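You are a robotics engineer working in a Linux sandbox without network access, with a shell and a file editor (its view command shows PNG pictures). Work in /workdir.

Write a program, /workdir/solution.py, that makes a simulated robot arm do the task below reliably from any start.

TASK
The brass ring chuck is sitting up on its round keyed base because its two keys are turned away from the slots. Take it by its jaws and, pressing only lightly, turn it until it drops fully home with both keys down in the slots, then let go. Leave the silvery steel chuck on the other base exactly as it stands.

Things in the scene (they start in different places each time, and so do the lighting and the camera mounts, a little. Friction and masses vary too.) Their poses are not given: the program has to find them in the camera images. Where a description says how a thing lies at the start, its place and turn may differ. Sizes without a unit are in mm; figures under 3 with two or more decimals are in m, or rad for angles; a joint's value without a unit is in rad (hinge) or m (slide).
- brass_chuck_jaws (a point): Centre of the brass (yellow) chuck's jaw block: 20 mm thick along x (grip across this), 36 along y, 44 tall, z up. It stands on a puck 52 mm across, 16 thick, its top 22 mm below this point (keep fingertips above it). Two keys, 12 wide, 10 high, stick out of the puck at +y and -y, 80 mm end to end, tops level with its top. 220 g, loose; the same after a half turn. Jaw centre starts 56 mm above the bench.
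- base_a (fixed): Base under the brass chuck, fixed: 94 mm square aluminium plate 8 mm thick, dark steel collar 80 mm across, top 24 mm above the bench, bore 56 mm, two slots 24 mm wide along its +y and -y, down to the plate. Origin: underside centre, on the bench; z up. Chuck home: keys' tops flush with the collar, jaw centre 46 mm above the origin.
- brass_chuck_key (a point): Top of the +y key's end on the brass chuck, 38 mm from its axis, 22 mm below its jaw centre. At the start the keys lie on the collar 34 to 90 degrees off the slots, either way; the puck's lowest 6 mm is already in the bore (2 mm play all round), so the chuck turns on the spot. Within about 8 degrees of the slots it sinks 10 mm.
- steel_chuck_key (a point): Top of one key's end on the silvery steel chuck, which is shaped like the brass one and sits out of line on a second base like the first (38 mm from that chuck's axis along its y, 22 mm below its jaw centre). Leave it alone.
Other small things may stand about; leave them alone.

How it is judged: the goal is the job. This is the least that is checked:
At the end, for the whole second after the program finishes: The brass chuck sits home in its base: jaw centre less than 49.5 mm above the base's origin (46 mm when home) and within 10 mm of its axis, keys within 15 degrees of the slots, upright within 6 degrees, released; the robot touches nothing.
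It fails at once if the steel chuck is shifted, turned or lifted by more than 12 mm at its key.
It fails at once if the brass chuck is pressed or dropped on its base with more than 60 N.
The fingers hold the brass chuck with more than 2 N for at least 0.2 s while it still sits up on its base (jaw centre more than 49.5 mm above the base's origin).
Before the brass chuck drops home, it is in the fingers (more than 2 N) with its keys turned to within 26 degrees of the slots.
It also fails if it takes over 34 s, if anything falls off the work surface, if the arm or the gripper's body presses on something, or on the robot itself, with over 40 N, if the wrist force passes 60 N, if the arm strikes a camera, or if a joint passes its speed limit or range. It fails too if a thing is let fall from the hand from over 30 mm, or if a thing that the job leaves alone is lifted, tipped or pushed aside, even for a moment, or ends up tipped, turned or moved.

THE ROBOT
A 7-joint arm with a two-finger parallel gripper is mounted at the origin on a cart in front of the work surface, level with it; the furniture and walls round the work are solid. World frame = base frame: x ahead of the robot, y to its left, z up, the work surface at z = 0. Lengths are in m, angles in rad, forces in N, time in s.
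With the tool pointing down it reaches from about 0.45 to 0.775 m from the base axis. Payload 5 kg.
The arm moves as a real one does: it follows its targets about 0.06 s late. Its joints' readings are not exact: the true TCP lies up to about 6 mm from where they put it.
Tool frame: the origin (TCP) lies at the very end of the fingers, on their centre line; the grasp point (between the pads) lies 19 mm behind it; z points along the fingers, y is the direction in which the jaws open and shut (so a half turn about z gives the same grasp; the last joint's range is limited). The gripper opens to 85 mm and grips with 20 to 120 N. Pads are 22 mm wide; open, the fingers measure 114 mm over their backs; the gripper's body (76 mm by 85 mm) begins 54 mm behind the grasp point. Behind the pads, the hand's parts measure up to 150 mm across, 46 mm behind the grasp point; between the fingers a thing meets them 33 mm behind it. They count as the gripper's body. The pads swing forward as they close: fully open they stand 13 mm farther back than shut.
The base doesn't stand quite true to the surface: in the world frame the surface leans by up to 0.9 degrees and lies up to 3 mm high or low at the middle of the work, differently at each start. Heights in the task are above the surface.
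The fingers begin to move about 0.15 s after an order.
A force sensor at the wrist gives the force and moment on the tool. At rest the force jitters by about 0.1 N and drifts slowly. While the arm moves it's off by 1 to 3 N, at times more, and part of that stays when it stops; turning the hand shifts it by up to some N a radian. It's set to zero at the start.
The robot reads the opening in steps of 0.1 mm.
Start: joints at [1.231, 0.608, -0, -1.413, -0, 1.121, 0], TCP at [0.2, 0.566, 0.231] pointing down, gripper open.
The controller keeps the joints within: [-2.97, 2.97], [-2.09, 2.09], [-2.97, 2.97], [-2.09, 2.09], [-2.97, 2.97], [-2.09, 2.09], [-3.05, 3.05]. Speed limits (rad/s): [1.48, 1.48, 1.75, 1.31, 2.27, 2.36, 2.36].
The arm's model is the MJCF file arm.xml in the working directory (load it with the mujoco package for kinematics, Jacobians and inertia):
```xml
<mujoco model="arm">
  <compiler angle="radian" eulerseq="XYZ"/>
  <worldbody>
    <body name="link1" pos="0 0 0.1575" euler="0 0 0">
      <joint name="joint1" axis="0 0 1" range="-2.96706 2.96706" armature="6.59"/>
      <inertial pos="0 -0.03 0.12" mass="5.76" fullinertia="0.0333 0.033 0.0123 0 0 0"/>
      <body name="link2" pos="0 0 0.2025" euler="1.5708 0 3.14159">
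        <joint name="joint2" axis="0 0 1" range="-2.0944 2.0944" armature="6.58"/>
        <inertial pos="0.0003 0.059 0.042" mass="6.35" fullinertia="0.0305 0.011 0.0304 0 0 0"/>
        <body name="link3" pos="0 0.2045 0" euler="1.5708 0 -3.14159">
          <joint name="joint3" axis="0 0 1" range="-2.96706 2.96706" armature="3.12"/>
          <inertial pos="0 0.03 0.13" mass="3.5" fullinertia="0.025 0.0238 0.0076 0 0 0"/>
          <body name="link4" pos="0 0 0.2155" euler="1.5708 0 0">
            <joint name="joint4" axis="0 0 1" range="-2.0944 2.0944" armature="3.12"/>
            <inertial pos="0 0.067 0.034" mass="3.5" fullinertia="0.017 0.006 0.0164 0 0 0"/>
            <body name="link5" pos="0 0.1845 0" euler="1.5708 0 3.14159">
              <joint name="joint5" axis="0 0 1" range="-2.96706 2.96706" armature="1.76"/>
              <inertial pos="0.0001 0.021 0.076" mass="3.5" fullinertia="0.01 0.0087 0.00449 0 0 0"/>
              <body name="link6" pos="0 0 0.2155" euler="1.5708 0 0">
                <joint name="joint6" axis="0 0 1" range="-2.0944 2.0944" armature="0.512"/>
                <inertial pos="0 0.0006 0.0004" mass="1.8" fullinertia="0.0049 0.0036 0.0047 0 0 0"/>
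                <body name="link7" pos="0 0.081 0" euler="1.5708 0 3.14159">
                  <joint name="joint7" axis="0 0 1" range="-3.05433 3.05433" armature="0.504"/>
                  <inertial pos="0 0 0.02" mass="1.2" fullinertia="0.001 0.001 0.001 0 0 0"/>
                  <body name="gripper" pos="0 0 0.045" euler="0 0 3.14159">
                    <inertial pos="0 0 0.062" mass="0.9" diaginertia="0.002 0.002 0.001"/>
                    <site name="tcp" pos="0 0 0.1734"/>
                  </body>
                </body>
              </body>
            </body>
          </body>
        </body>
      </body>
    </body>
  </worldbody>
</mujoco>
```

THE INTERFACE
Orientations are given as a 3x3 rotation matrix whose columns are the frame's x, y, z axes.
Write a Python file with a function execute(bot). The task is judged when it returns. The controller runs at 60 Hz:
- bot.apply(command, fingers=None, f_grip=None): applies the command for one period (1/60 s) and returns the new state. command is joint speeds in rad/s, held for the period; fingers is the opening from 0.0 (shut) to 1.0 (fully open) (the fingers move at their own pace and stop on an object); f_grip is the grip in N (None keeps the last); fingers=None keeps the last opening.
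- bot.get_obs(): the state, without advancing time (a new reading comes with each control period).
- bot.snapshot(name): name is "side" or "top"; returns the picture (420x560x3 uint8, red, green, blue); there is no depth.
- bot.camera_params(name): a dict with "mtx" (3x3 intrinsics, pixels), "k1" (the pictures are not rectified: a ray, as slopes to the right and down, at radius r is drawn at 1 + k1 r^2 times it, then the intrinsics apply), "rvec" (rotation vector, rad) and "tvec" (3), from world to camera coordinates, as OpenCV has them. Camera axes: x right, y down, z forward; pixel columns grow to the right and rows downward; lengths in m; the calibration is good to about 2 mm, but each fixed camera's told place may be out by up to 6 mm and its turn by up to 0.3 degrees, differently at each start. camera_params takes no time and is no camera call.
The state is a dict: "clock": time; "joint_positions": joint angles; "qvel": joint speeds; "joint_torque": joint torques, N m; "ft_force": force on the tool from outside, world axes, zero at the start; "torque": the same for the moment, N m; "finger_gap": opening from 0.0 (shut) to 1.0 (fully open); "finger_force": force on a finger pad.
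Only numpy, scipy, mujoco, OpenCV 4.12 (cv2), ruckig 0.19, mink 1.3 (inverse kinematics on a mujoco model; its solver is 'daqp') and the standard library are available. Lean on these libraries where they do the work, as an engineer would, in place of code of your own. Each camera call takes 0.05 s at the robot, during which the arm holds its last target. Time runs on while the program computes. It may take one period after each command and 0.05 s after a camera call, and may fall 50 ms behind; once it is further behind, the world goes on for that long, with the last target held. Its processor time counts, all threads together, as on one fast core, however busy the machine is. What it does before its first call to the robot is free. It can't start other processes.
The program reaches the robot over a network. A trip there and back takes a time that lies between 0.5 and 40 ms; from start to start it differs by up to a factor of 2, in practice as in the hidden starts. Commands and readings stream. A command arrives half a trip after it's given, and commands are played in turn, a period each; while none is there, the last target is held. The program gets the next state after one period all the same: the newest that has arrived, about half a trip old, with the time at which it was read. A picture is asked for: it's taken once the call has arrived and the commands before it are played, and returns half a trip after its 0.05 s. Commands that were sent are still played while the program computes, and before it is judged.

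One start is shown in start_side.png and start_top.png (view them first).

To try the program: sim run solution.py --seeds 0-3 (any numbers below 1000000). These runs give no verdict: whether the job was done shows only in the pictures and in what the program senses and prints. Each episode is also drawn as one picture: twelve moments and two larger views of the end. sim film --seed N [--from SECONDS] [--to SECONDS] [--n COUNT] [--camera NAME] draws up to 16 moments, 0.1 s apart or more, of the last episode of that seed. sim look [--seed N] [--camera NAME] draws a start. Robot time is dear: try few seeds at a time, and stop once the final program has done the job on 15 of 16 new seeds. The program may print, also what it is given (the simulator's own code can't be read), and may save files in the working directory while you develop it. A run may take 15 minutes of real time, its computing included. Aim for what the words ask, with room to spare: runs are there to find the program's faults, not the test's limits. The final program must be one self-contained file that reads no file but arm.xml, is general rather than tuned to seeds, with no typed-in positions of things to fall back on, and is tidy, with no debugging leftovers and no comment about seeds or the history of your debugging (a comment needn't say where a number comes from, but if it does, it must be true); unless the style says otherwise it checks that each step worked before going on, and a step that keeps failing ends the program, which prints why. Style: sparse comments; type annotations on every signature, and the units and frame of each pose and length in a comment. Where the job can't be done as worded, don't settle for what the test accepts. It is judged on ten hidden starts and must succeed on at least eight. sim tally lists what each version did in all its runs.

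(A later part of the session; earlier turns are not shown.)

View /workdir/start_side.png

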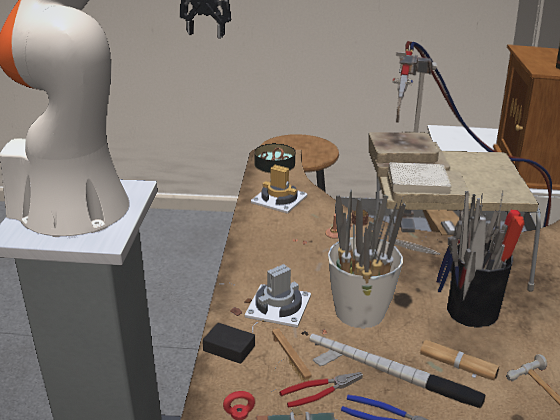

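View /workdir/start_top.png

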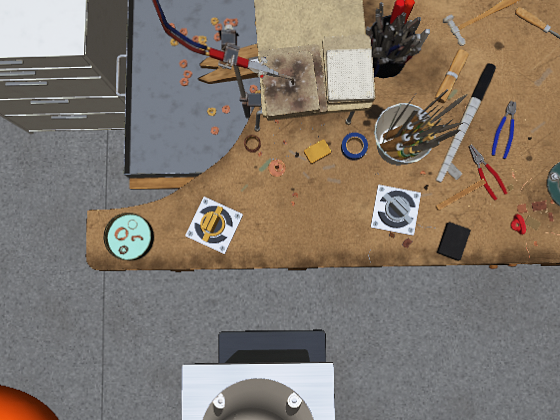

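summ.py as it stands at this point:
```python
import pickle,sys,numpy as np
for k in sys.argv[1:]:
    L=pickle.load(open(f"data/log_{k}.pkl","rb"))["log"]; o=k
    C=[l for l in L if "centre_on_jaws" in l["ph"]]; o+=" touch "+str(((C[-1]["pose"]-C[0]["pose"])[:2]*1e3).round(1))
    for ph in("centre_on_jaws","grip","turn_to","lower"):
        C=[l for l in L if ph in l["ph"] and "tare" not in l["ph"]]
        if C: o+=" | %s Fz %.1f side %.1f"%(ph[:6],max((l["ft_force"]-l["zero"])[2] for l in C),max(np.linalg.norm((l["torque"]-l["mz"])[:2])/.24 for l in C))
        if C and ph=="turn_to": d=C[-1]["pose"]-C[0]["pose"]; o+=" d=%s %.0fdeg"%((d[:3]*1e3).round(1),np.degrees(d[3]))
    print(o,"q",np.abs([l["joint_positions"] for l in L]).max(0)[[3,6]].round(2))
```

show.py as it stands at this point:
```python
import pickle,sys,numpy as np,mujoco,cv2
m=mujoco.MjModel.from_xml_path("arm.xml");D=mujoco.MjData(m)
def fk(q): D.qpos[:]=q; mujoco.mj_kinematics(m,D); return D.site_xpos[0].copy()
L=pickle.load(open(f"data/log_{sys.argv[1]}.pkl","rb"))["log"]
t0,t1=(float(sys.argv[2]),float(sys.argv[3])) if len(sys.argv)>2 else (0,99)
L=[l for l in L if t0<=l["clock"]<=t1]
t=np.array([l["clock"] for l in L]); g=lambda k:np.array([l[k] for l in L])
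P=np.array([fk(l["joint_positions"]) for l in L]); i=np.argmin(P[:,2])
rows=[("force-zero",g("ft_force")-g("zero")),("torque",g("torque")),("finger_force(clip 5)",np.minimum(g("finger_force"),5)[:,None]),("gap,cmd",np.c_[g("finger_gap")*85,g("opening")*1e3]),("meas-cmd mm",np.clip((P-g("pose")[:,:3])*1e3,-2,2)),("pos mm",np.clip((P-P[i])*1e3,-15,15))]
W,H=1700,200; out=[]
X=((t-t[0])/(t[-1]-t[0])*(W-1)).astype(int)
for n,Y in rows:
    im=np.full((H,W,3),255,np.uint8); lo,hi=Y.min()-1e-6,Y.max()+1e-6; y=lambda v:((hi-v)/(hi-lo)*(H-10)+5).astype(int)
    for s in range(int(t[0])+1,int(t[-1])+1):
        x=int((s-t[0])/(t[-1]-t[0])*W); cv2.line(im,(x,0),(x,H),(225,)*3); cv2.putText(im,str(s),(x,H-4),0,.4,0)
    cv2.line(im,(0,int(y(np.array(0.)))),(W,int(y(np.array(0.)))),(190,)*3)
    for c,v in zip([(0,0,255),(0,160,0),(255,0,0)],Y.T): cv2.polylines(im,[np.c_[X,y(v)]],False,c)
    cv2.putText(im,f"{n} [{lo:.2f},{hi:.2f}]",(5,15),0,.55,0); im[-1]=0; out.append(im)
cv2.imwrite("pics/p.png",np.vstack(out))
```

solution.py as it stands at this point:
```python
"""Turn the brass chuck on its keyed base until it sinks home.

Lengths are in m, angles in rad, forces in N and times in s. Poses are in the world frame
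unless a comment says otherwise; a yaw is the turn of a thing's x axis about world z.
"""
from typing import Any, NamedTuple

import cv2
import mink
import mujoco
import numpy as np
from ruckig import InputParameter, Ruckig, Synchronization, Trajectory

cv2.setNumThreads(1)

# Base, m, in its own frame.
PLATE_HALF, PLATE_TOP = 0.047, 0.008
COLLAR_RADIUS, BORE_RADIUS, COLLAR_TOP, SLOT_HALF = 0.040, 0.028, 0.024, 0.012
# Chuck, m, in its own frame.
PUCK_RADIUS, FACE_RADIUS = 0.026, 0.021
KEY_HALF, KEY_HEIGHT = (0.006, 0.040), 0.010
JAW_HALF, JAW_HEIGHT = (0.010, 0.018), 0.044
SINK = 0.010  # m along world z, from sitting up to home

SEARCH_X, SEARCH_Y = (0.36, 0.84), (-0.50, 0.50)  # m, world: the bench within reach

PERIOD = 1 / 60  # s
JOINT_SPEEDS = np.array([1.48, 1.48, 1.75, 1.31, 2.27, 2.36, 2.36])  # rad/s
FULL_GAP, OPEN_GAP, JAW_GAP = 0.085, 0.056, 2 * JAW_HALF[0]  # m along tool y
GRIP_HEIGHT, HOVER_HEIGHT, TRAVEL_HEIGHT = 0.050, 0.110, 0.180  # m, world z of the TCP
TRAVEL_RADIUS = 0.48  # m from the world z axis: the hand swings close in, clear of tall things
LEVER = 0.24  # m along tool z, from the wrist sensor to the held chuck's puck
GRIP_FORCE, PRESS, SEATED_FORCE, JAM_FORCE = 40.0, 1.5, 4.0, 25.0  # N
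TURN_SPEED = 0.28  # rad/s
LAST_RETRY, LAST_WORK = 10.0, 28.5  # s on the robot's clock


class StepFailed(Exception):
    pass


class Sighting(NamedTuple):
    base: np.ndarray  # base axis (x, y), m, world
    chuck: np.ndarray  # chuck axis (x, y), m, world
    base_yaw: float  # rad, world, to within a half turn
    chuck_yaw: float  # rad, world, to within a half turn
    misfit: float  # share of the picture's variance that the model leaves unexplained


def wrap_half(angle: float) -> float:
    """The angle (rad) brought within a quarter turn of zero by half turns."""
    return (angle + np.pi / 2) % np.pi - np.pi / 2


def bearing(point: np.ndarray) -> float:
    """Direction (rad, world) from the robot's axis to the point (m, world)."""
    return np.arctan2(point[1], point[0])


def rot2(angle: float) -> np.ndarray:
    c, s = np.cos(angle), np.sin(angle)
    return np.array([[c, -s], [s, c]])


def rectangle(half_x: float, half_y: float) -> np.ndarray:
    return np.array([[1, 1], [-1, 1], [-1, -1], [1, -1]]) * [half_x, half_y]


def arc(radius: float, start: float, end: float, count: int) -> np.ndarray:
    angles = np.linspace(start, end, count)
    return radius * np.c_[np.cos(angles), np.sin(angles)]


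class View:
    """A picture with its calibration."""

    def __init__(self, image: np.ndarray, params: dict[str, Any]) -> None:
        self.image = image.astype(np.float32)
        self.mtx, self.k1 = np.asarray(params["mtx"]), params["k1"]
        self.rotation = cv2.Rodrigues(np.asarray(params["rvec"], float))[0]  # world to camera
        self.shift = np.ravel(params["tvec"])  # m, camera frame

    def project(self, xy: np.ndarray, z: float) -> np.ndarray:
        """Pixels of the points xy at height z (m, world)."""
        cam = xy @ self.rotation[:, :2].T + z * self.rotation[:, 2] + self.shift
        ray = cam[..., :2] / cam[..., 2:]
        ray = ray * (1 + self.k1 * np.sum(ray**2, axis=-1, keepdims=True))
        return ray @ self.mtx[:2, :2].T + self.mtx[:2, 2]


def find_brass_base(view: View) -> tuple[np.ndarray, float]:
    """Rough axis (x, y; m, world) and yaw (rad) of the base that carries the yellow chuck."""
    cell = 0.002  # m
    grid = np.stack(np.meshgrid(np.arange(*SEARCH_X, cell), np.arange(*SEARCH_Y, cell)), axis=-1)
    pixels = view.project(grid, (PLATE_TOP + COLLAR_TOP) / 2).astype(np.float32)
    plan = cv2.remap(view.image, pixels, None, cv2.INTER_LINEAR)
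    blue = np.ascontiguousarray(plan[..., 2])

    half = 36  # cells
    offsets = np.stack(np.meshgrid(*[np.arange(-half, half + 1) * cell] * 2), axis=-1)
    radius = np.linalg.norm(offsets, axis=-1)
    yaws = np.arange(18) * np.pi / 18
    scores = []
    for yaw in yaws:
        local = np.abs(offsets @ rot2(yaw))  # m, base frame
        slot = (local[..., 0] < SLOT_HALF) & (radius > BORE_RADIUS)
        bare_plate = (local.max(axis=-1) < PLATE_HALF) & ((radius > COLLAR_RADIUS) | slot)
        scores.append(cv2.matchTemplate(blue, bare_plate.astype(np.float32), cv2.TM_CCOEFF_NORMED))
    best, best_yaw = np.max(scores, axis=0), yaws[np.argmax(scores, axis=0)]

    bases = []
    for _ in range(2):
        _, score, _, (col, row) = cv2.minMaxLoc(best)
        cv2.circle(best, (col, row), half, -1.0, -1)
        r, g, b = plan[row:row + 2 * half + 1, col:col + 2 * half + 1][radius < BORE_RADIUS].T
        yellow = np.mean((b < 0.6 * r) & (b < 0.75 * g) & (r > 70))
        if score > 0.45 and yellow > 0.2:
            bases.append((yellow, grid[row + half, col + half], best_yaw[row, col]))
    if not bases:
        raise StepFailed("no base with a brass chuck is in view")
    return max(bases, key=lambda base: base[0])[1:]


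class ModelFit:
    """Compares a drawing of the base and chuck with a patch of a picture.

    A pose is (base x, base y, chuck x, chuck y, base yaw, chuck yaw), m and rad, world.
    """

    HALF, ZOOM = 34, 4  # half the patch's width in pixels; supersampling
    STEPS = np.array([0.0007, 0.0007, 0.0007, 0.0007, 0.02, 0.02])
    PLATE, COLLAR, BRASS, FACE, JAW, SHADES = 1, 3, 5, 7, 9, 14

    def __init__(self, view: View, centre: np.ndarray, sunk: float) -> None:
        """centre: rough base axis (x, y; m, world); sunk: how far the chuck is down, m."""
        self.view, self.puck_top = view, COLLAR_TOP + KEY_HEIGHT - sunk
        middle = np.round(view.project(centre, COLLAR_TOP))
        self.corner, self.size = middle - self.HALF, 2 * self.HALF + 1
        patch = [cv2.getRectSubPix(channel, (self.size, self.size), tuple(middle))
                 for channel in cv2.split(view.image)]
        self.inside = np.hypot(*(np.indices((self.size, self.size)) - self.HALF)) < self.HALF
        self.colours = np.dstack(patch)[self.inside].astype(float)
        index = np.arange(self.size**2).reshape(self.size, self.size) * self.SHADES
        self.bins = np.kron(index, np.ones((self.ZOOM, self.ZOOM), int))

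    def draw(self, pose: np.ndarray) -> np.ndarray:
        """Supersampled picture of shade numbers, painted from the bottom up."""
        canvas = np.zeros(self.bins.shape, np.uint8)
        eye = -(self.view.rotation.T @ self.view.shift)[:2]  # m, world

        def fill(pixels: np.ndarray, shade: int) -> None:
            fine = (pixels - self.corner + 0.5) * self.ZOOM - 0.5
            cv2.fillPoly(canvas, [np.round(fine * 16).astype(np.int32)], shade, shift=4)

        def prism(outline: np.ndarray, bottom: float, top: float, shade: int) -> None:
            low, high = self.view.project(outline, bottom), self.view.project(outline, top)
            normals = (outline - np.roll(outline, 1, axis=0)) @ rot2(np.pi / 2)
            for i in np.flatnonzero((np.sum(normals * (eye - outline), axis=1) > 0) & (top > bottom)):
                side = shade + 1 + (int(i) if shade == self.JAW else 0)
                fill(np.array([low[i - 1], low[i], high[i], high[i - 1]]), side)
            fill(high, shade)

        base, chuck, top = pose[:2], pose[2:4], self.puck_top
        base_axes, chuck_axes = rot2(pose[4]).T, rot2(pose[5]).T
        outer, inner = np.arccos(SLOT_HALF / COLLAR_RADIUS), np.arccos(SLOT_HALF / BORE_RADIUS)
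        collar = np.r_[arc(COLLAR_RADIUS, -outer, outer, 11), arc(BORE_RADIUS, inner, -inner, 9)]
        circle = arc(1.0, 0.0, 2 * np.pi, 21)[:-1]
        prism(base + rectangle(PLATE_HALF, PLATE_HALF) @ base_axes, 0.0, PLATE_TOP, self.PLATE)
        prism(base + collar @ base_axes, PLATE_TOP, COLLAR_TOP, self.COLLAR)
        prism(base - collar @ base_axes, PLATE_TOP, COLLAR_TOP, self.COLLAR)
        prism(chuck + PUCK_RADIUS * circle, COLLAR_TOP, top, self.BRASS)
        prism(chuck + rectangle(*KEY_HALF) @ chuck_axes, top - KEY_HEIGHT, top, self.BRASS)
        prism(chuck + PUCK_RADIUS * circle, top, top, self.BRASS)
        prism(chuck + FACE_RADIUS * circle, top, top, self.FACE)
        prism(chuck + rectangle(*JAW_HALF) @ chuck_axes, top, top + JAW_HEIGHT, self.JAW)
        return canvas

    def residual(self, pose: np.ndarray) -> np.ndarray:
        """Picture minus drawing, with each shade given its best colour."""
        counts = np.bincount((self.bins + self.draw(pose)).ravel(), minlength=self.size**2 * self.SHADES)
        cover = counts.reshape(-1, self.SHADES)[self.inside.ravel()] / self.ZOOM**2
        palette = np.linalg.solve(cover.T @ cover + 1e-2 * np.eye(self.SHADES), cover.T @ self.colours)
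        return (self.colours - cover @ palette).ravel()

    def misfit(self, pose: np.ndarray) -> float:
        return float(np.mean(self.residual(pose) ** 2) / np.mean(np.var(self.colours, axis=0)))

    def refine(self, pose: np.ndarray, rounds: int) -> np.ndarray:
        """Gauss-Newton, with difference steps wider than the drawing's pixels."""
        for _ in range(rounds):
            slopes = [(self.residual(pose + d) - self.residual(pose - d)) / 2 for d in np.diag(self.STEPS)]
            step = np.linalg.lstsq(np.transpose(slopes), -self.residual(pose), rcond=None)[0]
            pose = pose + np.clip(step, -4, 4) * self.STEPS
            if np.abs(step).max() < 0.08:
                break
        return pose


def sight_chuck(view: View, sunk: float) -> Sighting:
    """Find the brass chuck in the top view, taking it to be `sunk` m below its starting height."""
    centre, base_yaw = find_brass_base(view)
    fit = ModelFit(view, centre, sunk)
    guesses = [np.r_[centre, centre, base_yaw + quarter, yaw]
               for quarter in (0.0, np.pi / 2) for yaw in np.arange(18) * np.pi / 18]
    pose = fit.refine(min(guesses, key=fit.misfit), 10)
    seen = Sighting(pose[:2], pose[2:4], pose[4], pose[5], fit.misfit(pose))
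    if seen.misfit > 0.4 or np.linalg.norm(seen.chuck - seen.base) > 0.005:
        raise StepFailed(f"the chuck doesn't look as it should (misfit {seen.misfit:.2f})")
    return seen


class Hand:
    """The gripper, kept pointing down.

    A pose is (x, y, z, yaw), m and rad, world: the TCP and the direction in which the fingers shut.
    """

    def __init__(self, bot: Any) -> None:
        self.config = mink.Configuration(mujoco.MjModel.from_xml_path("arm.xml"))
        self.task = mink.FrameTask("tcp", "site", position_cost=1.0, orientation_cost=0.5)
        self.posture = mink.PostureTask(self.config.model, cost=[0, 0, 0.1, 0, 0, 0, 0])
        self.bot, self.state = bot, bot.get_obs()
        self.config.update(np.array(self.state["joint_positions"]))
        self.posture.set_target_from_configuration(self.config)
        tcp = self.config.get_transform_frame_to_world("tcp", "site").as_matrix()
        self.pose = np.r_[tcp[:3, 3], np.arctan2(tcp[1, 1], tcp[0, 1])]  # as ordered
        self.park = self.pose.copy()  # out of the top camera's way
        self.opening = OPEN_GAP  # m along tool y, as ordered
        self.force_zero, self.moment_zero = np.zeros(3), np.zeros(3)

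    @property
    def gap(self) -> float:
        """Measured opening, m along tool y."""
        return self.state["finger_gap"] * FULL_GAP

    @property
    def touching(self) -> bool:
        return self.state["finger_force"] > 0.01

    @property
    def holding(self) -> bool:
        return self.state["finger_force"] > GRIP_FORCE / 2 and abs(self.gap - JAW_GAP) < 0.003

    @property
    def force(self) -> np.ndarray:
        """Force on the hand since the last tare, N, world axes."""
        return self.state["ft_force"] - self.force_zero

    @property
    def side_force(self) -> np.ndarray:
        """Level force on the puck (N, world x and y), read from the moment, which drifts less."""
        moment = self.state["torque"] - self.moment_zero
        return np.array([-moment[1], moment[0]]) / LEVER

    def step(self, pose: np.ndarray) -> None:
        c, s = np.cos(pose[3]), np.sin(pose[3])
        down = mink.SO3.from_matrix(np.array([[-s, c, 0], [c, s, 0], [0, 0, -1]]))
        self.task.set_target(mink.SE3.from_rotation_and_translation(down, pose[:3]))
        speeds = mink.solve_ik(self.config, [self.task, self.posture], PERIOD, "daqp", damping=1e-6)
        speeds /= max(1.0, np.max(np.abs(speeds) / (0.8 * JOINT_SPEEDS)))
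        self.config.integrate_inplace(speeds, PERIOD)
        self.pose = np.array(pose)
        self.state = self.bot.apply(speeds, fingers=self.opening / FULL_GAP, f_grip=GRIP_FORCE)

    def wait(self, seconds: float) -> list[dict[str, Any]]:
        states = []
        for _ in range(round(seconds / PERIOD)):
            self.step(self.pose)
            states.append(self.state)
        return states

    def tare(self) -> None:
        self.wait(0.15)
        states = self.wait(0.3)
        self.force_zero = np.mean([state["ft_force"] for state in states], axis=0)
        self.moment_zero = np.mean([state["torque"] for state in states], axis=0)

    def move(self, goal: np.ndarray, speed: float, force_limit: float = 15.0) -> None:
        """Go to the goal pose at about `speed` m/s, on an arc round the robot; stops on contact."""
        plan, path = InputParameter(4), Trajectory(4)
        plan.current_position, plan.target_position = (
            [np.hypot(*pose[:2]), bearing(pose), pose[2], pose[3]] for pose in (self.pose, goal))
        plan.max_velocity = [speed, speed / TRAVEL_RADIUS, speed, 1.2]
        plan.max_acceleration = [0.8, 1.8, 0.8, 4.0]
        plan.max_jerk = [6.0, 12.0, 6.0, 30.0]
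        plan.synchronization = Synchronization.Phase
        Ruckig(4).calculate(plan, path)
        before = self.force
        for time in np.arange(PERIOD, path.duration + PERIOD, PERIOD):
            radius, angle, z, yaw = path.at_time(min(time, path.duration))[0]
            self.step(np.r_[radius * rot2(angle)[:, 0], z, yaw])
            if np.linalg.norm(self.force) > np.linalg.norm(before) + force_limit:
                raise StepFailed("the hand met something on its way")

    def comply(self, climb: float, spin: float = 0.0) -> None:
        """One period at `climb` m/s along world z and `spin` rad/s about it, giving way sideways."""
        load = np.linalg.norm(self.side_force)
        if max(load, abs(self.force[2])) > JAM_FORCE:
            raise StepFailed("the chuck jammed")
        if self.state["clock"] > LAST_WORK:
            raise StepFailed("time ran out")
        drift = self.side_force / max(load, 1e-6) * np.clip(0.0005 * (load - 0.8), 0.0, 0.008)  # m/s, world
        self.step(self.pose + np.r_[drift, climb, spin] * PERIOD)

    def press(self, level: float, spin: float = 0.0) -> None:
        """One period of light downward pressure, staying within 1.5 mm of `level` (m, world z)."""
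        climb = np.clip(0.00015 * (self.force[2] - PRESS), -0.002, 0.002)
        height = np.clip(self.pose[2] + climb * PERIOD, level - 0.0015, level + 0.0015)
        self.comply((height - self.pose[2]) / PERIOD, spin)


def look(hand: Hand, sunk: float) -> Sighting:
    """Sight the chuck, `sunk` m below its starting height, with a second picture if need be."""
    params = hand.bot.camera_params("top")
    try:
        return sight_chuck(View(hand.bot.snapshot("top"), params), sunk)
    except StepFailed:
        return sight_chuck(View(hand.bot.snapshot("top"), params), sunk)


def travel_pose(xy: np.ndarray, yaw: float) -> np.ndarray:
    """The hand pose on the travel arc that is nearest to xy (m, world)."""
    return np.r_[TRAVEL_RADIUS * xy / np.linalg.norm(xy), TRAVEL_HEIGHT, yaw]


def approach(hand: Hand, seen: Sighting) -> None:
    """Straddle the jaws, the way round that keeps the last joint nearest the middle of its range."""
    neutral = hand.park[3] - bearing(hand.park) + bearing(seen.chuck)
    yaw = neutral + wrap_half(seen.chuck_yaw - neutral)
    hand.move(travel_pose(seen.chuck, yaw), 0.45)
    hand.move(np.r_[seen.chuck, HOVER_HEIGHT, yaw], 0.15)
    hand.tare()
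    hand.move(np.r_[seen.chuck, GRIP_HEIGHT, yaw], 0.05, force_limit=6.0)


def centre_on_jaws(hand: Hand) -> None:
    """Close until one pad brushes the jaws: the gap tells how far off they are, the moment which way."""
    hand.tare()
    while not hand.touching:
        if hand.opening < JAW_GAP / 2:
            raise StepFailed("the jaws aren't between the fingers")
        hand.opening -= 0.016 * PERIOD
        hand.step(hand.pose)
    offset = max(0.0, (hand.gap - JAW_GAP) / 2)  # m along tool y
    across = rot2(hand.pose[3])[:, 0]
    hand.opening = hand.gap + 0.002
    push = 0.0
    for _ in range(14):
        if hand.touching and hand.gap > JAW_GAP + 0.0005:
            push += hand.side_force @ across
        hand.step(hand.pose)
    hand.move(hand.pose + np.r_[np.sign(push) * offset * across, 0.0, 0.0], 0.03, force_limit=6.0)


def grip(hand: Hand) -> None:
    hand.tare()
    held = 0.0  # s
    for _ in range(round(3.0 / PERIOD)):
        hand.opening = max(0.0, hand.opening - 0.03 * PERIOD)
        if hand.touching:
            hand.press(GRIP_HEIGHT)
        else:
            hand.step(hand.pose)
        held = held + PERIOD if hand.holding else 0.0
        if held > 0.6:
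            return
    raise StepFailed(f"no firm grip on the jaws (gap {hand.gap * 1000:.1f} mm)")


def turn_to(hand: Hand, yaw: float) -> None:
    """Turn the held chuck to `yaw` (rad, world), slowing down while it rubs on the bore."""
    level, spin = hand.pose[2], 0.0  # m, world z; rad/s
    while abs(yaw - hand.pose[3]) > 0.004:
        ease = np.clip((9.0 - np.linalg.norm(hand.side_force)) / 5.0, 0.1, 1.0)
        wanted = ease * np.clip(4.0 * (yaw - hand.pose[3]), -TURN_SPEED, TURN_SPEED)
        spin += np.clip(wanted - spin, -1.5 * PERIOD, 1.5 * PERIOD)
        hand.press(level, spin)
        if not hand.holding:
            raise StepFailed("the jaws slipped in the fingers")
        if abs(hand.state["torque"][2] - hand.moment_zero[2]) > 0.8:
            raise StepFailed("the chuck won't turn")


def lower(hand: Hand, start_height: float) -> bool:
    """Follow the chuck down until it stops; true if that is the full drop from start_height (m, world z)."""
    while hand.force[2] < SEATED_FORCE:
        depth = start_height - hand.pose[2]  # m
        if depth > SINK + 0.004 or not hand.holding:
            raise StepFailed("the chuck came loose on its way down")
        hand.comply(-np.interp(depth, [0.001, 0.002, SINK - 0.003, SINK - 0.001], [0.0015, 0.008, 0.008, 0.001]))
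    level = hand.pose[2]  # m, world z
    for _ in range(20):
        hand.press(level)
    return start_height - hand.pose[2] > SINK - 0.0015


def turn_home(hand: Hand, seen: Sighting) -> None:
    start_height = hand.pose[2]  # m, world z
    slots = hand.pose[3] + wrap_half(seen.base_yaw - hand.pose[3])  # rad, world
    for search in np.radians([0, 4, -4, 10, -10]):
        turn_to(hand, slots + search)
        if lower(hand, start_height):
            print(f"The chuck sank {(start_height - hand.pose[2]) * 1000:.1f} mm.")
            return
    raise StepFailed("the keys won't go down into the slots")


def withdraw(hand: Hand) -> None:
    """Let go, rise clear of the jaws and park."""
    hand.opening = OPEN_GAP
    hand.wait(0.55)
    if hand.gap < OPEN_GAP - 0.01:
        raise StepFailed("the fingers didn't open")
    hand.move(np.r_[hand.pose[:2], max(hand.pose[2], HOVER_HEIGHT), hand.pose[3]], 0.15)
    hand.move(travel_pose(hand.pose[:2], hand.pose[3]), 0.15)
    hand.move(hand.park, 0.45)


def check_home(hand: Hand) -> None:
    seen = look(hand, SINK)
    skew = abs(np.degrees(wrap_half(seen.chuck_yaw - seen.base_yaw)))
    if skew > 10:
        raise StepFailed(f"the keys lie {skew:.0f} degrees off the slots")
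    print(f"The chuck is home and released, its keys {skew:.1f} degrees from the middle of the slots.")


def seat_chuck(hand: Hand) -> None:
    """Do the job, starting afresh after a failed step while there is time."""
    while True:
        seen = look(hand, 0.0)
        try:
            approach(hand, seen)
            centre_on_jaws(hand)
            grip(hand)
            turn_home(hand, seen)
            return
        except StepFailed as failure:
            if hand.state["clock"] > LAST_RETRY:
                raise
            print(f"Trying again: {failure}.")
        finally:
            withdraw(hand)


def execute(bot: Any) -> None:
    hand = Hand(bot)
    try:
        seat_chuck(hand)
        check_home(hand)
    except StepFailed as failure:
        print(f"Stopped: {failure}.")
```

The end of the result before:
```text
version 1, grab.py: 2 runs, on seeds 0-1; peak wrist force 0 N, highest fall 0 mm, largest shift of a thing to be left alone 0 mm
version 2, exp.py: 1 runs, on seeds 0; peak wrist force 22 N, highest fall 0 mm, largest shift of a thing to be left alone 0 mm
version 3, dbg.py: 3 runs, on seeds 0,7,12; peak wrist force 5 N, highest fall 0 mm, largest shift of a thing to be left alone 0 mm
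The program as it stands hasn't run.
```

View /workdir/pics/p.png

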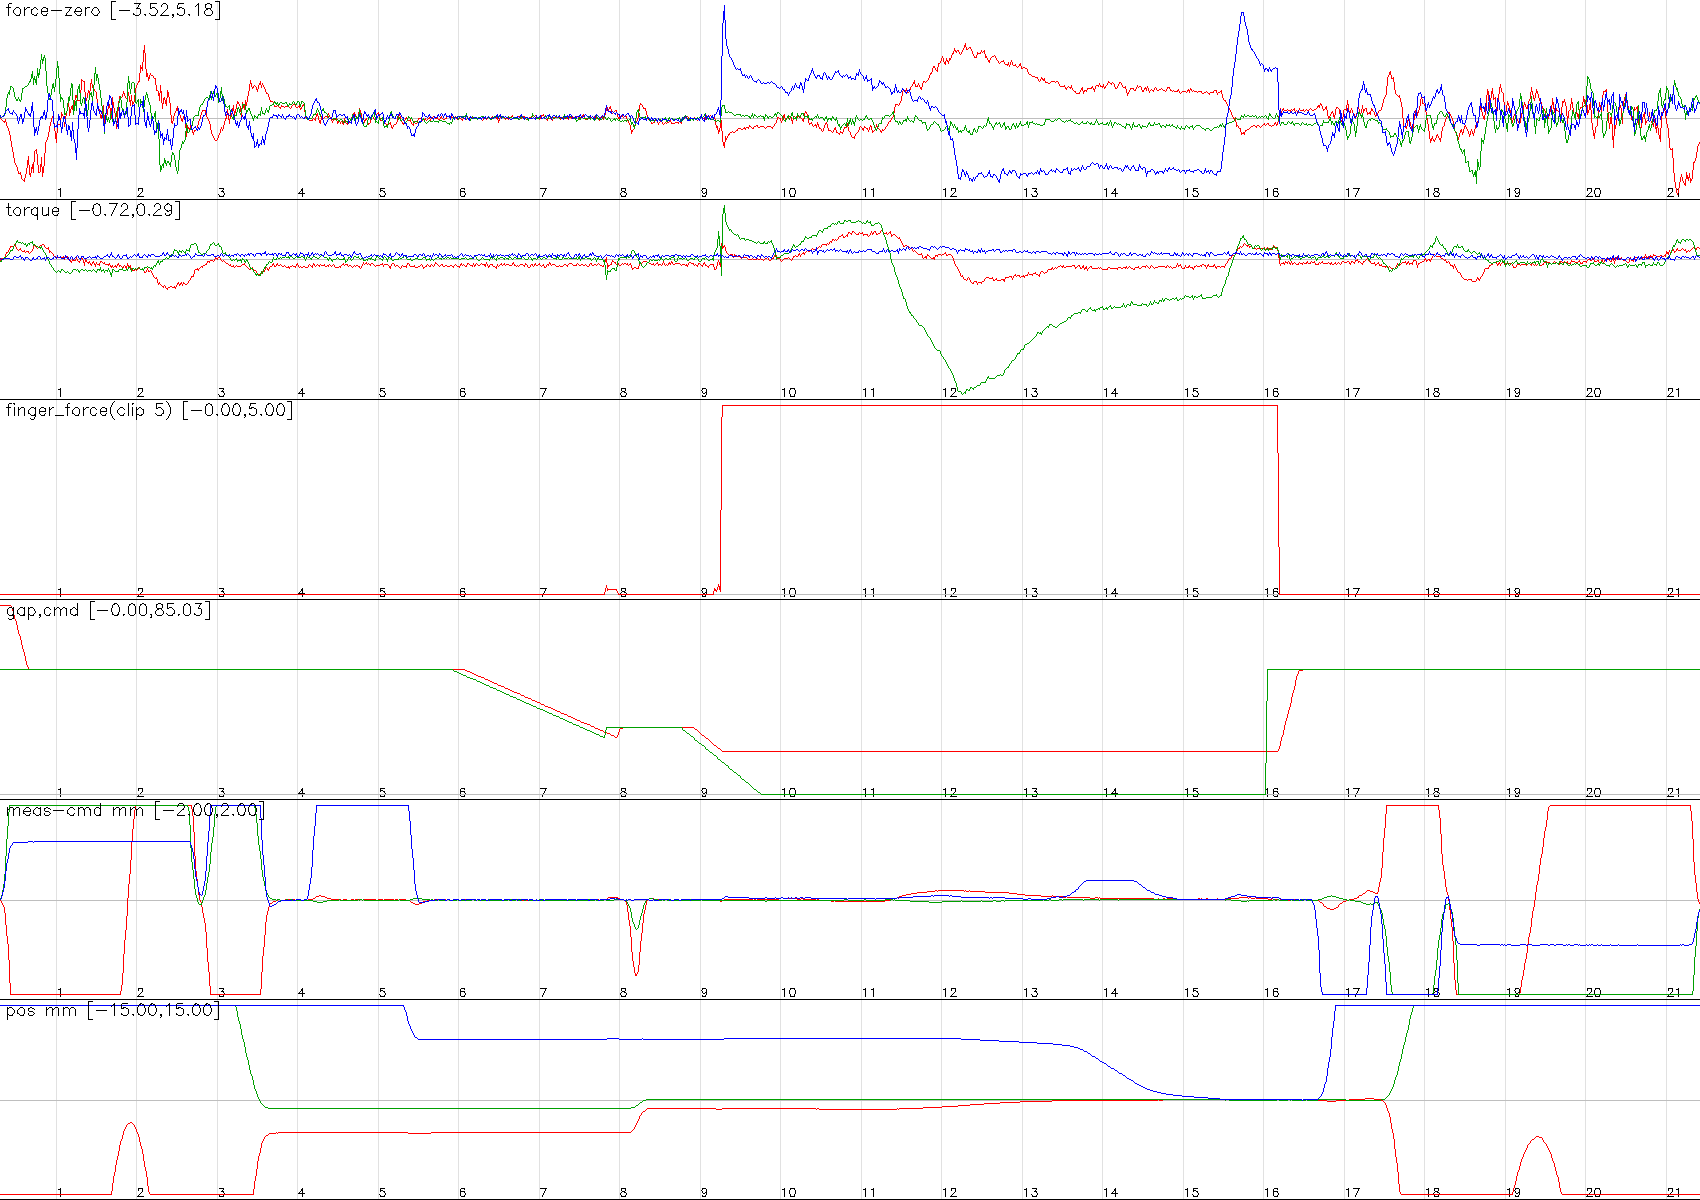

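```bash
cd /workdir; python - <<'E'
s=open("solution.py").read()
a=s.index("def seat_chuck"); b=s.index("def execute")
s=s[:a]+'''def seat_chuck(hand: Hand) -> None:
    seen = look(hand, 0.0)
    try:
        approach(hand, seen)
        take_jaws(hand)
        turn_home(hand, seen)
    finally:
        withdraw(hand)


'''+s[b:]
s=s.replace('''def turn_to(''','''def release(hand: Hand) -> None:
    hand.opening = OPEN_GAP
    hand.wait(0.55)
    if hand.gap < OPEN_GAP - 0.01:
        raise StepFailed("the fingers didn't open")


def take_jaws(hand: Hand) -> None:
    for tries_left in (1, 0):
        try:
            centre_on_jaws(hand)
            grip(hand)
            return
        except StepFailed as failure:
            if not tries_left:
                raise
            print(f"Gripping again: {failure}.")
            release(hand)


def turn_to(''')
s=s.replace('''park."""
    hand.opening = OPEN_GAP
    hand.wait(0.55)
    if hand.gap < OPEN_GAP - 0.01:
        raise StepFailed("the fingers didn't open")
''','''park."""
    release(hand)
''')
s=s.replace("LAST_RETRY, LAST_WORK = 10.0, 28.5  # s on the robot's clock","LAST_WORK = 26.0  # s on the robot's clock, leaving time to let go and park")
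s=s.replace("    cell = 0.002  # m\n","    cell = 0.002  # m along world x and y\n")
s=s.replace("0.02, 0.02])\n","0.02, 0.02])  # m and rad, world\n")
s=s.replace("    PLATE, COLLAR, BRASS, FACE, JAW, SHADES = 1, 3, 5, 7, 9, 14\n","    PLATE, COLLAR, BRASS, FACE, JAW, SHADES = 1, 3, 5, 7, 9, 14  # shade of each top; its sides follow\n")
s=s.replace("            low, high = self.view","            \"\"\"outline (x, y), bottom and top (z): m, world.\"\"\"\n            low, high = self.view")
s=s.replace("view, COLLAR_TOP + KEY_HEIGHT - sunk\n","view, COLLAR_TOP + KEY_HEIGHT - sunk  # m, world z\n")
s=s.replace("level + 0.0015)\n","level + 0.0015)  # m, world z\n").replace("hand.pose[2]  # m\n","hand.pose[2]  # m along world z\n")
open("solution.py","w").write(s)
E
cat > p_inj.py <<'E'

_look=look
def look(hand,sunk):
    S=_look(hand,sunk)
    if sunk: return S
    return S._replace(chuck=S.chuck+rot2(S.chuck_yaw)@[-0.008,0.010], chuck_yaw=S.chuck_yaw+0.05, base_yaw=S.base_yaw+np.radians(13))
E
cat solution.py p_inj.py p_log.py > stress.py; sim run stress.py --seeds 22,27 | tee out.txt; python summ.py $(awk '$1=="log"{print $2}' out.txt)
```

```text
seed 22: ran (30.4 s, 0.39 s of it while the program computed)
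  peaks (forces smoothed over 0.04 s; joint_speed as a share of its limit): {'wrist_N': 7.31, 'joint_speed': 0.63}
  printed:
    The chuck sank 10.1 mm.
    The chuck is home and released, its keys 6.9 degrees from the middle of the slots.
    log 82289862
seed 27: ran (21.35 s, 0.15 s of it while the program computed)
  peaks (forces smoothed over 0.04 s; joint_speed as a share of its limit): {'wrist_N': 19.24, 'joint_speed': 0.63}
  printed:
    Stopped: the chuck won't turn.
    log 03658051
seed 22 drawn, picture: /workdir/pics/film_8_22.png
seed 27 drawn, picture: /workdir/pics/film_8_27.png
2 run
82289862 touch [-2.8 12.7] | centre Fz 0.5 side 0.5 | grip Fz 6.7 side 1.1 | turn_t Fz 7.5 side 6.7 d=[10.2 19.8 -0.9] -81deg | lower Fz 6.3 side 2.8 q [1.85 0.93]
03658051 touch [-4.7  8.6] | centre Fz 0.4 side 0.4 | grip Fz 8.8 side 1.1 | turn_t Fz 6.6 side 5.7 d=[ 9.5 -5.7 -2.5] 62deg | lower Fz 5.6 side 4.3 q [1.99 1.85]
```

```bash
cd /workdir; python show.py 03658051 11 17
```

View /workdir/pics/p.png

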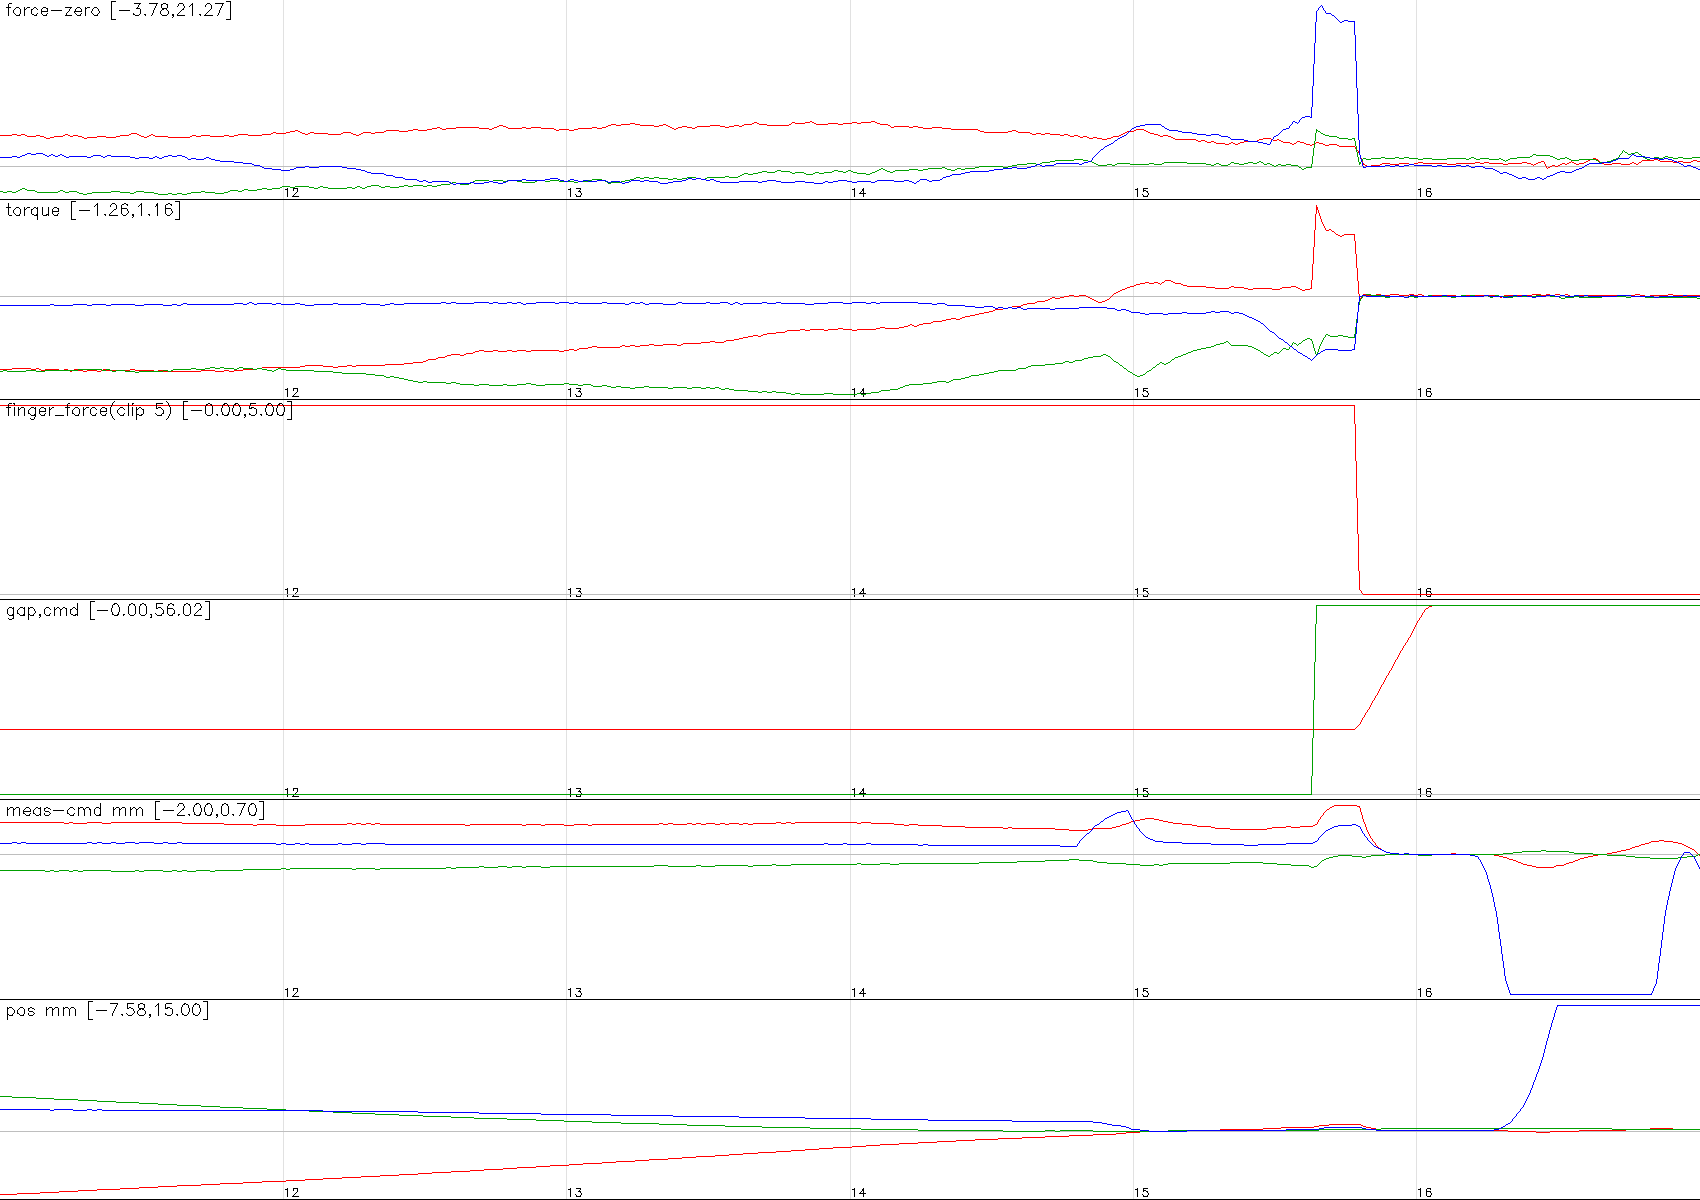

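```bash
cd /workdir; python - <<'E'
s=open("solution.py").read()
s=s.replace('''        if abs(hand.state["torque"][2] - hand.moment_zero[2]) > 0.8:
            raise StepFailed("the chuck won't turn")
''','''        twist = hand.state["torque"][2] - hand.moment_zero[2]  # N m about world z
        if abs(twist) > 1.0:
            raise StepFailed("the chuck won't turn")
        if twist * np.sign(spin) < -0.3:  # the keys have met the slots' far walls
            yaw = hand.pose[3] - np.sign(spin) * SLOT_PLAY
''')
s=s.replace("to home\n","to home\nSLOT_PLAY = np.radians(8)  # rad either way about the base's axis\n",1)
open("solution.py","w").write(s)
E
cat solution.py p_inj.py p_log.py > stress.py; sim run stress.py --seeds 27 | tee out.txt; python summ.py $(awk '$1=="log"{print $2}' out.txt); cat solution.py | sed -n 1,75p
```

```text
seed 27: ran (24.96 s, 0.33 s of it while the program computed)
  peaks (forces smoothed over 0.04 s; joint_speed as a share of its limit): {'wrist_N': 10.64, 'joint_speed': 0.63}
  printed:
    The chuck sank 9.8 mm.
    The chuck is home and released, its keys 4.4 degrees from the middle of the slots.
    log 03658051
seed 27 drawn, picture: /workdir/pics/film_9_27.png
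1 run
03658051 touch [-4.7  8.6] | centre Fz 0.4 side 0.4 | grip Fz 8.8 side 1.1 | turn_t Fz 13.4 side 5.7 d=[ 9.6 -5.6 -2.7] 54deg | lower Fz 5.6 side 4.3 q [1.99 1.83]
"""Turn the brass chuck on its keyed base until it sinks home.

Lengths are in m, angles in rad, forces in N and times in s. Poses are in the world frame
unless a comment says otherwise; a yaw is the turn of a thing's x axis about world z.
"""
from typing import Any, NamedTuple

import cv2
import mink
import mujoco
import numpy as np
from ruckig import InputParameter, Ruckig, Synchronization, Trajectory

cv2.setNumThreads(1)

# Base, m, in its own frame.
PLATE_HALF, PLATE_TOP = 0.047, 0.008
COLLAR_RADIUS, BORE_RADIUS, COLLAR_TOP, SLOT_HALF = 0.040, 0.028, 0.024, 0.012
# Chuck, m, in its own frame.
PUCK_RADIUS, FACE_RADIUS = 0.026, 0.021
KEY_HALF, KEY_HEIGHT = (0.006, 0.040), 0.010
JAW_HALF, JAW_HEIGHT = (0.010, 0.018), 0.044
SINK = 0.010  # m along world z, from sitting up to home
SLOT_PLAY = np.radians(8)  # rad either way about the base's axis

SEARCH_X, SEARCH_Y = (0.36, 0.84), (-0.50, 0.50)  # m, world: the bench within reach

PERIOD = 1 / 60  # s
JOINT_SPEEDS = np.array([1.48, 1.48, 1.75, 1.31, 2.27, 2.36, 2.36])  # rad/s
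FULL_GAP, OPEN_GAP, JAW_GAP = 0.085, 0.056, 2 * JAW_HALF[0]  # m along tool y
GRIP_HEIGHT, HOVER_HEIGHT, TRAVEL_HEIGHT = 0.050, 0.110, 0.180  # m, world z of the TCP
TRAVEL_RADIUS = 0.48  # m from the world z axis: the hand swings close in, clear of tall things
LEVER = 0.24  # m along tool z, from the wrist sensor to the held chuck's puck
GRIP_FORCE, PRESS, SEATED_FORCE, JAM_FORCE = 40.0, 1.5, 4.0, 25.0  # N
TURN_SPEED = 0.28  # rad/s
LAST_WORK = 26.0  # s on the robot's clock, leaving time to let go and park


class StepFailed(Exception):
    pass


class Sighting(NamedTuple):
    base: np.ndarray  # base axis (x, y), m, world
    chuck: np.ndarray  # chuck axis (x, y), m, world
    base_yaw: float  # rad, world, to within a half turn
    chuck_yaw: float  # rad, world, to within a half turn
    misfit: float  # share of the picture's variance that the model leaves unexplained


def wrap_half(angle: float) -> float:
    """The angle (rad) brought within a quarter turn of zero by half turns."""
    return (angle + np.pi / 2) % np.pi - np.pi / 2


def bearing(point: np.ndarray) -> float:
    """Direction (rad, world) from the robot's axis to the point (m, world)."""
    return np.arctan2(point[1], point[0])


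def rot2(angle: float) -> np.ndarray:
    c, s = np.cos(angle), np.sin(angle)
    return np.array([[c, -s], [s, c]])


def rectangle(half_x: float, half_y: float) -> np.ndarray:
    return np.array([[1, 1], [-1, 1], [-1, -1], [1, -1]]) * [half_x, half_y]


def arc(radius: float, start: float, end: float, count: int) -> np.ndarray:
    angles = np.linspace(start, end, count)
    return radius * np.c_[np.cos(angles), np.sin(angles)]


class View:
```

```bash
cd /workdir; python - <<'E'
s=open("solution.py").read()
s=s.replace('''    yaw = neutral + wrap_half(seen.chuck_yaw - neutral)
''','''    halfway = wrap_half(seen.base_yaw - seen.chuck_yaw) / 2
    yaw = neutral + wrap_half(seen.chuck_yaw + halfway - neutral) - halfway  # rad, world
''')
s=s.replace('''half_y: float) -> np.ndarray:
''','''half_y: float) -> np.ndarray:
    """Corners, m, in the part's own frame."""
''').replace('''count: int) -> np.ndarray:
''','''count: int) -> np.ndarray:
    """Points, m, in the part's own frame, between two angles (rad)."""
''')
open("solution.py","w").write(s)
E
sim run solution.py --seeds 1000-1007
```

```text
seed 1000: ran (23.24 s, 0.36 s of it while the program computed)
  peaks (forces smoothed over 0.04 s; joint_speed as a share of its limit): {'wrist_N': 5.09, 'joint_speed': 0.63}
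  printed:
    The chuck sank 9.5 mm.
    The chuck is home and released, its keys 0.0 degrees from the middle of the slots.
seed 1001: ran (24.75 s, 0.38 s of it while the program computed)
  peaks (forces smoothed over 0.04 s; joint_speed as a share of its limit): {'wrist_N': 6.65, 'joint_speed': 0.51}
  printed:
    The chuck sank 10.1 mm.
    The chuck is home and released, its keys 1.3 degrees from the middle of the slots.
seed 1002: ran (24.67 s, 0.38 s of it while the program computed)
  peaks (forces smoothed over 0.04 s; joint_speed as a share of its limit): {'wrist_N': 4.3, 'joint_speed': 0.63}
  printed:
    The chuck sank 9.9 mm.
    The chuck is home and released, its keys 0.1 degrees from the middle of the slots.
seed 1003: ran (22.52 s, 0.35 s of it while the program computed)
  peaks (forces smoothed over 0.04 s; joint_speed as a share of its limit): {'wrist_N': 4.93, 'joint_speed': 0.63}
  printed:
    The chuck sank 9.8 mm.
    The chuck is home and released, its keys 0.7 degrees from the middle of the slots.
seed 1004: ran (21.7 s, 0.38 s of it while the program computed)
  peaks (forces smoothed over 0.04 s; joint_speed as a share of its limit): {'wrist_N': 5.39, 'joint_speed': 0.51}
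  printed:
    The chuck sank 9.7 mm.
    The chuck is home and released, its keys 0.4 degrees from the middle of the slots.
seed 1005: ran (23.9 s, 0.4 s of it while the program computed)
  peaks (forces smoothed over 0.04 s; joint_speed as a share of its limit): {'wrist_N': 6.42, 'joint_speed': 0.63}
  printed:
    The chuck sank 10.0 mm.
    The chuck is home and released, its keys 0.6 degrees from the middle of the slots.
seed 1006: ran (22.72 s, 0.34 s of it while the program computed)
  peaks (forces smoothed over 0.04 s; joint_speed as a share of its limit): {'wrist_N': 4.84, 'joint_speed': 0.63}
  printed:
    The chuck sank 9.8 mm.
    The chuck is home and released, its keys 0.2 degrees from the middle of the slots.
seed 1007: ran (23.37 s, 0.39 s of it while the program computed)
  peaks (forces smoothed over 0.04 s; joint_speed as a share of its limit): {'wrist_N': 5.15, 'joint_speed': 0.63}
  printed:
    The chuck sank 9.8 mm.
    The chuck is home and released, its keys 1.0 degrees from the middle of the slots.
seed 1000 drawn, picture: /workdir/pics/film_17_1000.png
seed 1001 drawn, picture: /workdir/pics/film_17_1001.png
seed 1002 drawn, picture: /workdir/pics/film_17_1002.png
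seed 1003 drawn, picture: /workdir/pics/film_17_1003.png
seed 1004 drawn, picture: /workdir/pics/film_17_1004.png
seed 1005 drawn, picture: /workdir/pics/film_17_1005.png
seed 1006 drawn, picture: /workdir/pics/film_17_1006.png
seed 1007 drawn, picture: /workdir/pics/film_17_1007.png
8 run
```

```bash
cd /workdir; sim run solution.py --seeds 1008-1015 | grep -v drawn; sim tally; python - <<'E'
import cv2,glob,numpy as np
T=[]
for s in range(1000,1016):
    im=cv2.imread(glob.glob(f"pics/film_*_{s}.png")[0])
    T.append(np.hstack([im[800:1010,170:470],im[825:1035,835:985]]))
cv2.imwrite("pics/m.png",np.vstack([np.hstack(T[i:i+4]) for i in range(0,16,4)]))
E
```

View /workdir/pics/m.png

```text
seed 1008: ran (24.35 s, 0.4 s of it while the program computed)
  peaks (forces smoothed over 0.04 s; joint_speed as a share of its limit): {'wrist_N': 5.14, 'joint_speed': 0.63}
  printed:
    The chuck sank 9.5 mm.
    The chuck is home and released, its keys 0.2 degrees from the middle of the slots.
seed 1009: ran (22.12 s, 0.37 s of it while the program computed)
  peaks (forces smoothed over 0.04 s; joint_speed as a share of its limit): {'wrist_N': 5.55, 'joint_speed': 0.63}
  printed:
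    The chuck sank 9.9 mm.
    The chuck is home and released, its keys 0.4 degrees from the middle of the slots.
seed 1010: ran (22.08 s, 0.32 s of it while the program computed)
  peaks (forces smoothed over 0.04 s; joint_speed as a share of its limit): {'wrist_N': 4.83, 'joint_speed': 0.63}
  printed:
    The chuck sank 9.8 mm.
    The chuck is home and released, its keys 0.2 degrees from the middle of the slots.
seed 1011: ran (25.86 s, 0.39 s of it while the program computed)
  peaks (forces smoothed over 0.04 s; joint_speed as a share of its limit): {'wrist_N': 4.79, 'joint_speed': 0.63}
  printed:
    The chuck sank 9.7 mm.
    The chuck is home and released, its keys 0.0 degrees from the middle of the slots.
seed 1012: ran (23.35 s, 0.37 s of it while the program computed)
  peaks (forces smoothed over 0.04 s; joint_speed as a share of its limit): {'wrist_N': 4.92, 'joint_speed': 0.63}
  printed:
    The chuck sank 9.9 mm.
    The chuck is home and released, its keys 0.1 degrees from the middle of the slots.
seed 1013: ran (21.06 s, 0.34 s of it while the program computed)
  peaks (forces smoothed over 0.04 s; joint_speed as a share of its limit): {'wrist_N': 4.52, 'joint_speed': 0.63}
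  printed:
    The chuck sank 10.0 mm.
    The chuck is home and released, its keys 0.8 degrees from the middle of the slots.
seed 1014: ran (23.95 s, 0.38 s of it while the program computed)
  peaks (forces smoothed over 0.04 s; joint_speed as a share of its limit): {'wrist_N': 4.87, 'joint_speed': 0.63}
  printed:
    The chuck sank 9.9 mm.
    The chuck is home and released, its keys 0.0 degrees from the middle of the slots.
seed 1015: ran (21.67 s, 0.38 s of it while the program computed)
  peaks (forces smoothed over 0.04 s; joint_speed as a share of its limit): {'wrist_N': 5.25, 'joint_speed': 0.63}
  printed:
    The chuck sank 9.8 mm.
    The chuck is home and released, its keys 0.7 degrees from the middle of the slots.
8 run
version 1, grab.py: 2 runs, on seeds 0-1; peak wrist force 0 N, highest fall 0 mm, largest shift of a thing to be left alone 0 mm
version 2, exp.py: 1 runs, on seeds 0; peak wrist force 22 N, highest fall 0 mm, largest shift of a thing to be left alone 0 mm
version 3, dbg.py: 3 runs, on seeds 0,7,12; peak wrist force 5 N, highest fall 0 mm, largest shift of a thing to be left alone 0 mm
version 4, stress.py: 2 runs, on seeds 22,27; peak wrist force 19 N, highest fall 2 mm, largest shift of a thing to be left alone 0 mm
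version 5, stress.py: 1 runs, on seeds 27; peak wrist force 11 N, highest fall 0 mm, largest shift of a thing to be left alone 0 mm
version 6, solution.py as it stands: 16 runs, on seeds 1000-1015; peak wrist force 7 N, highest fall 0 mm, largest shift of a thing to be left alone 0 mm
```

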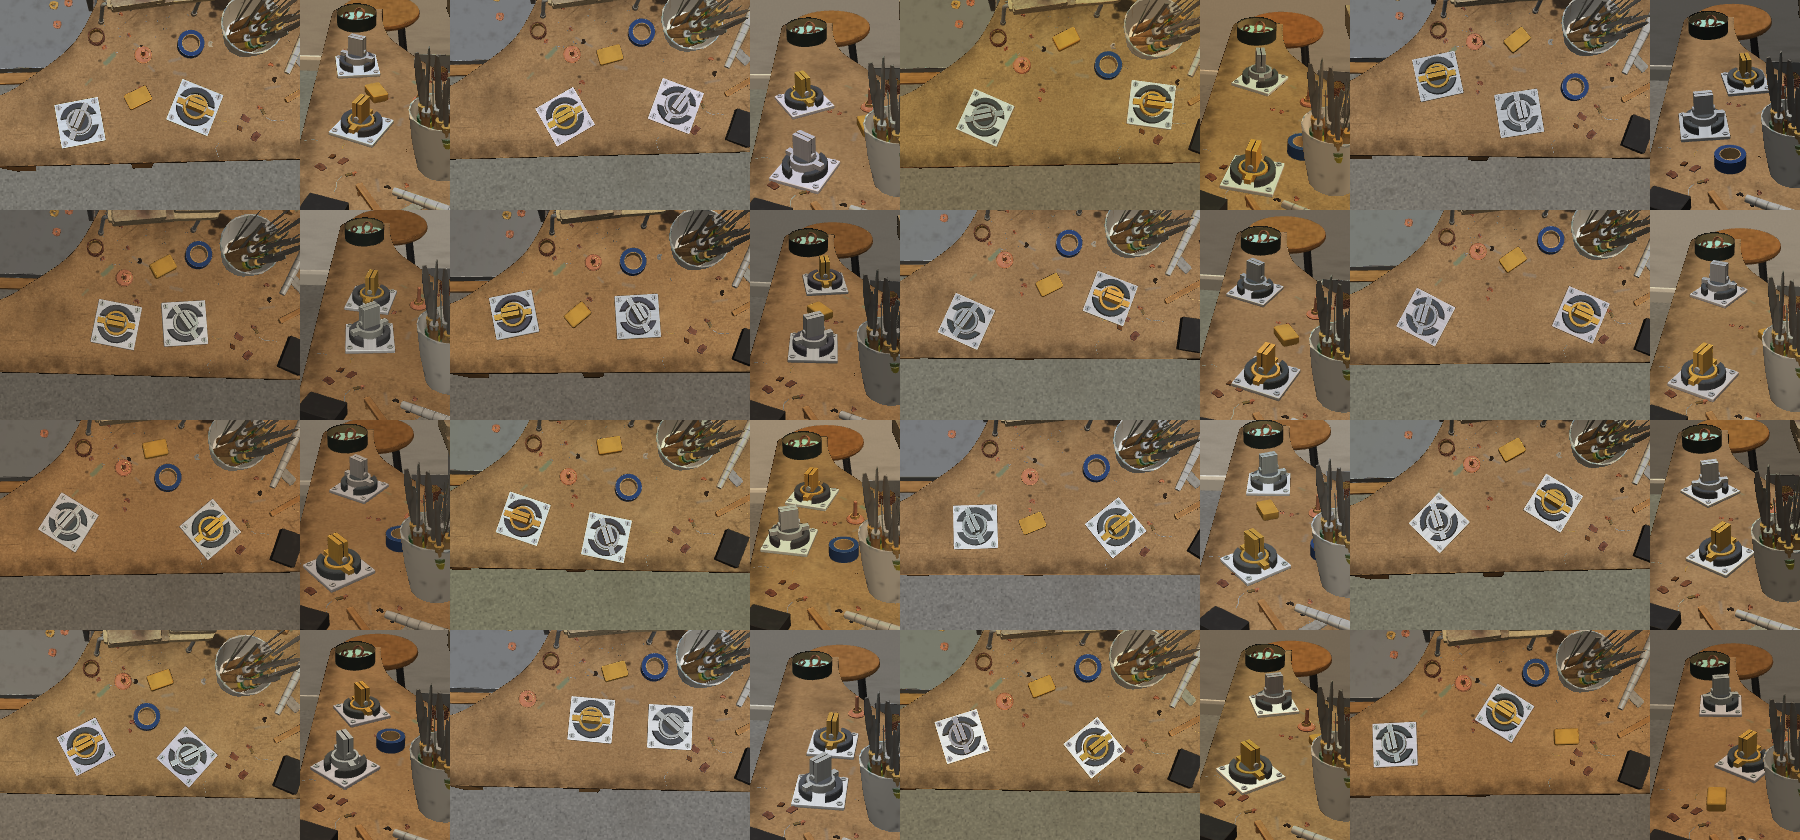

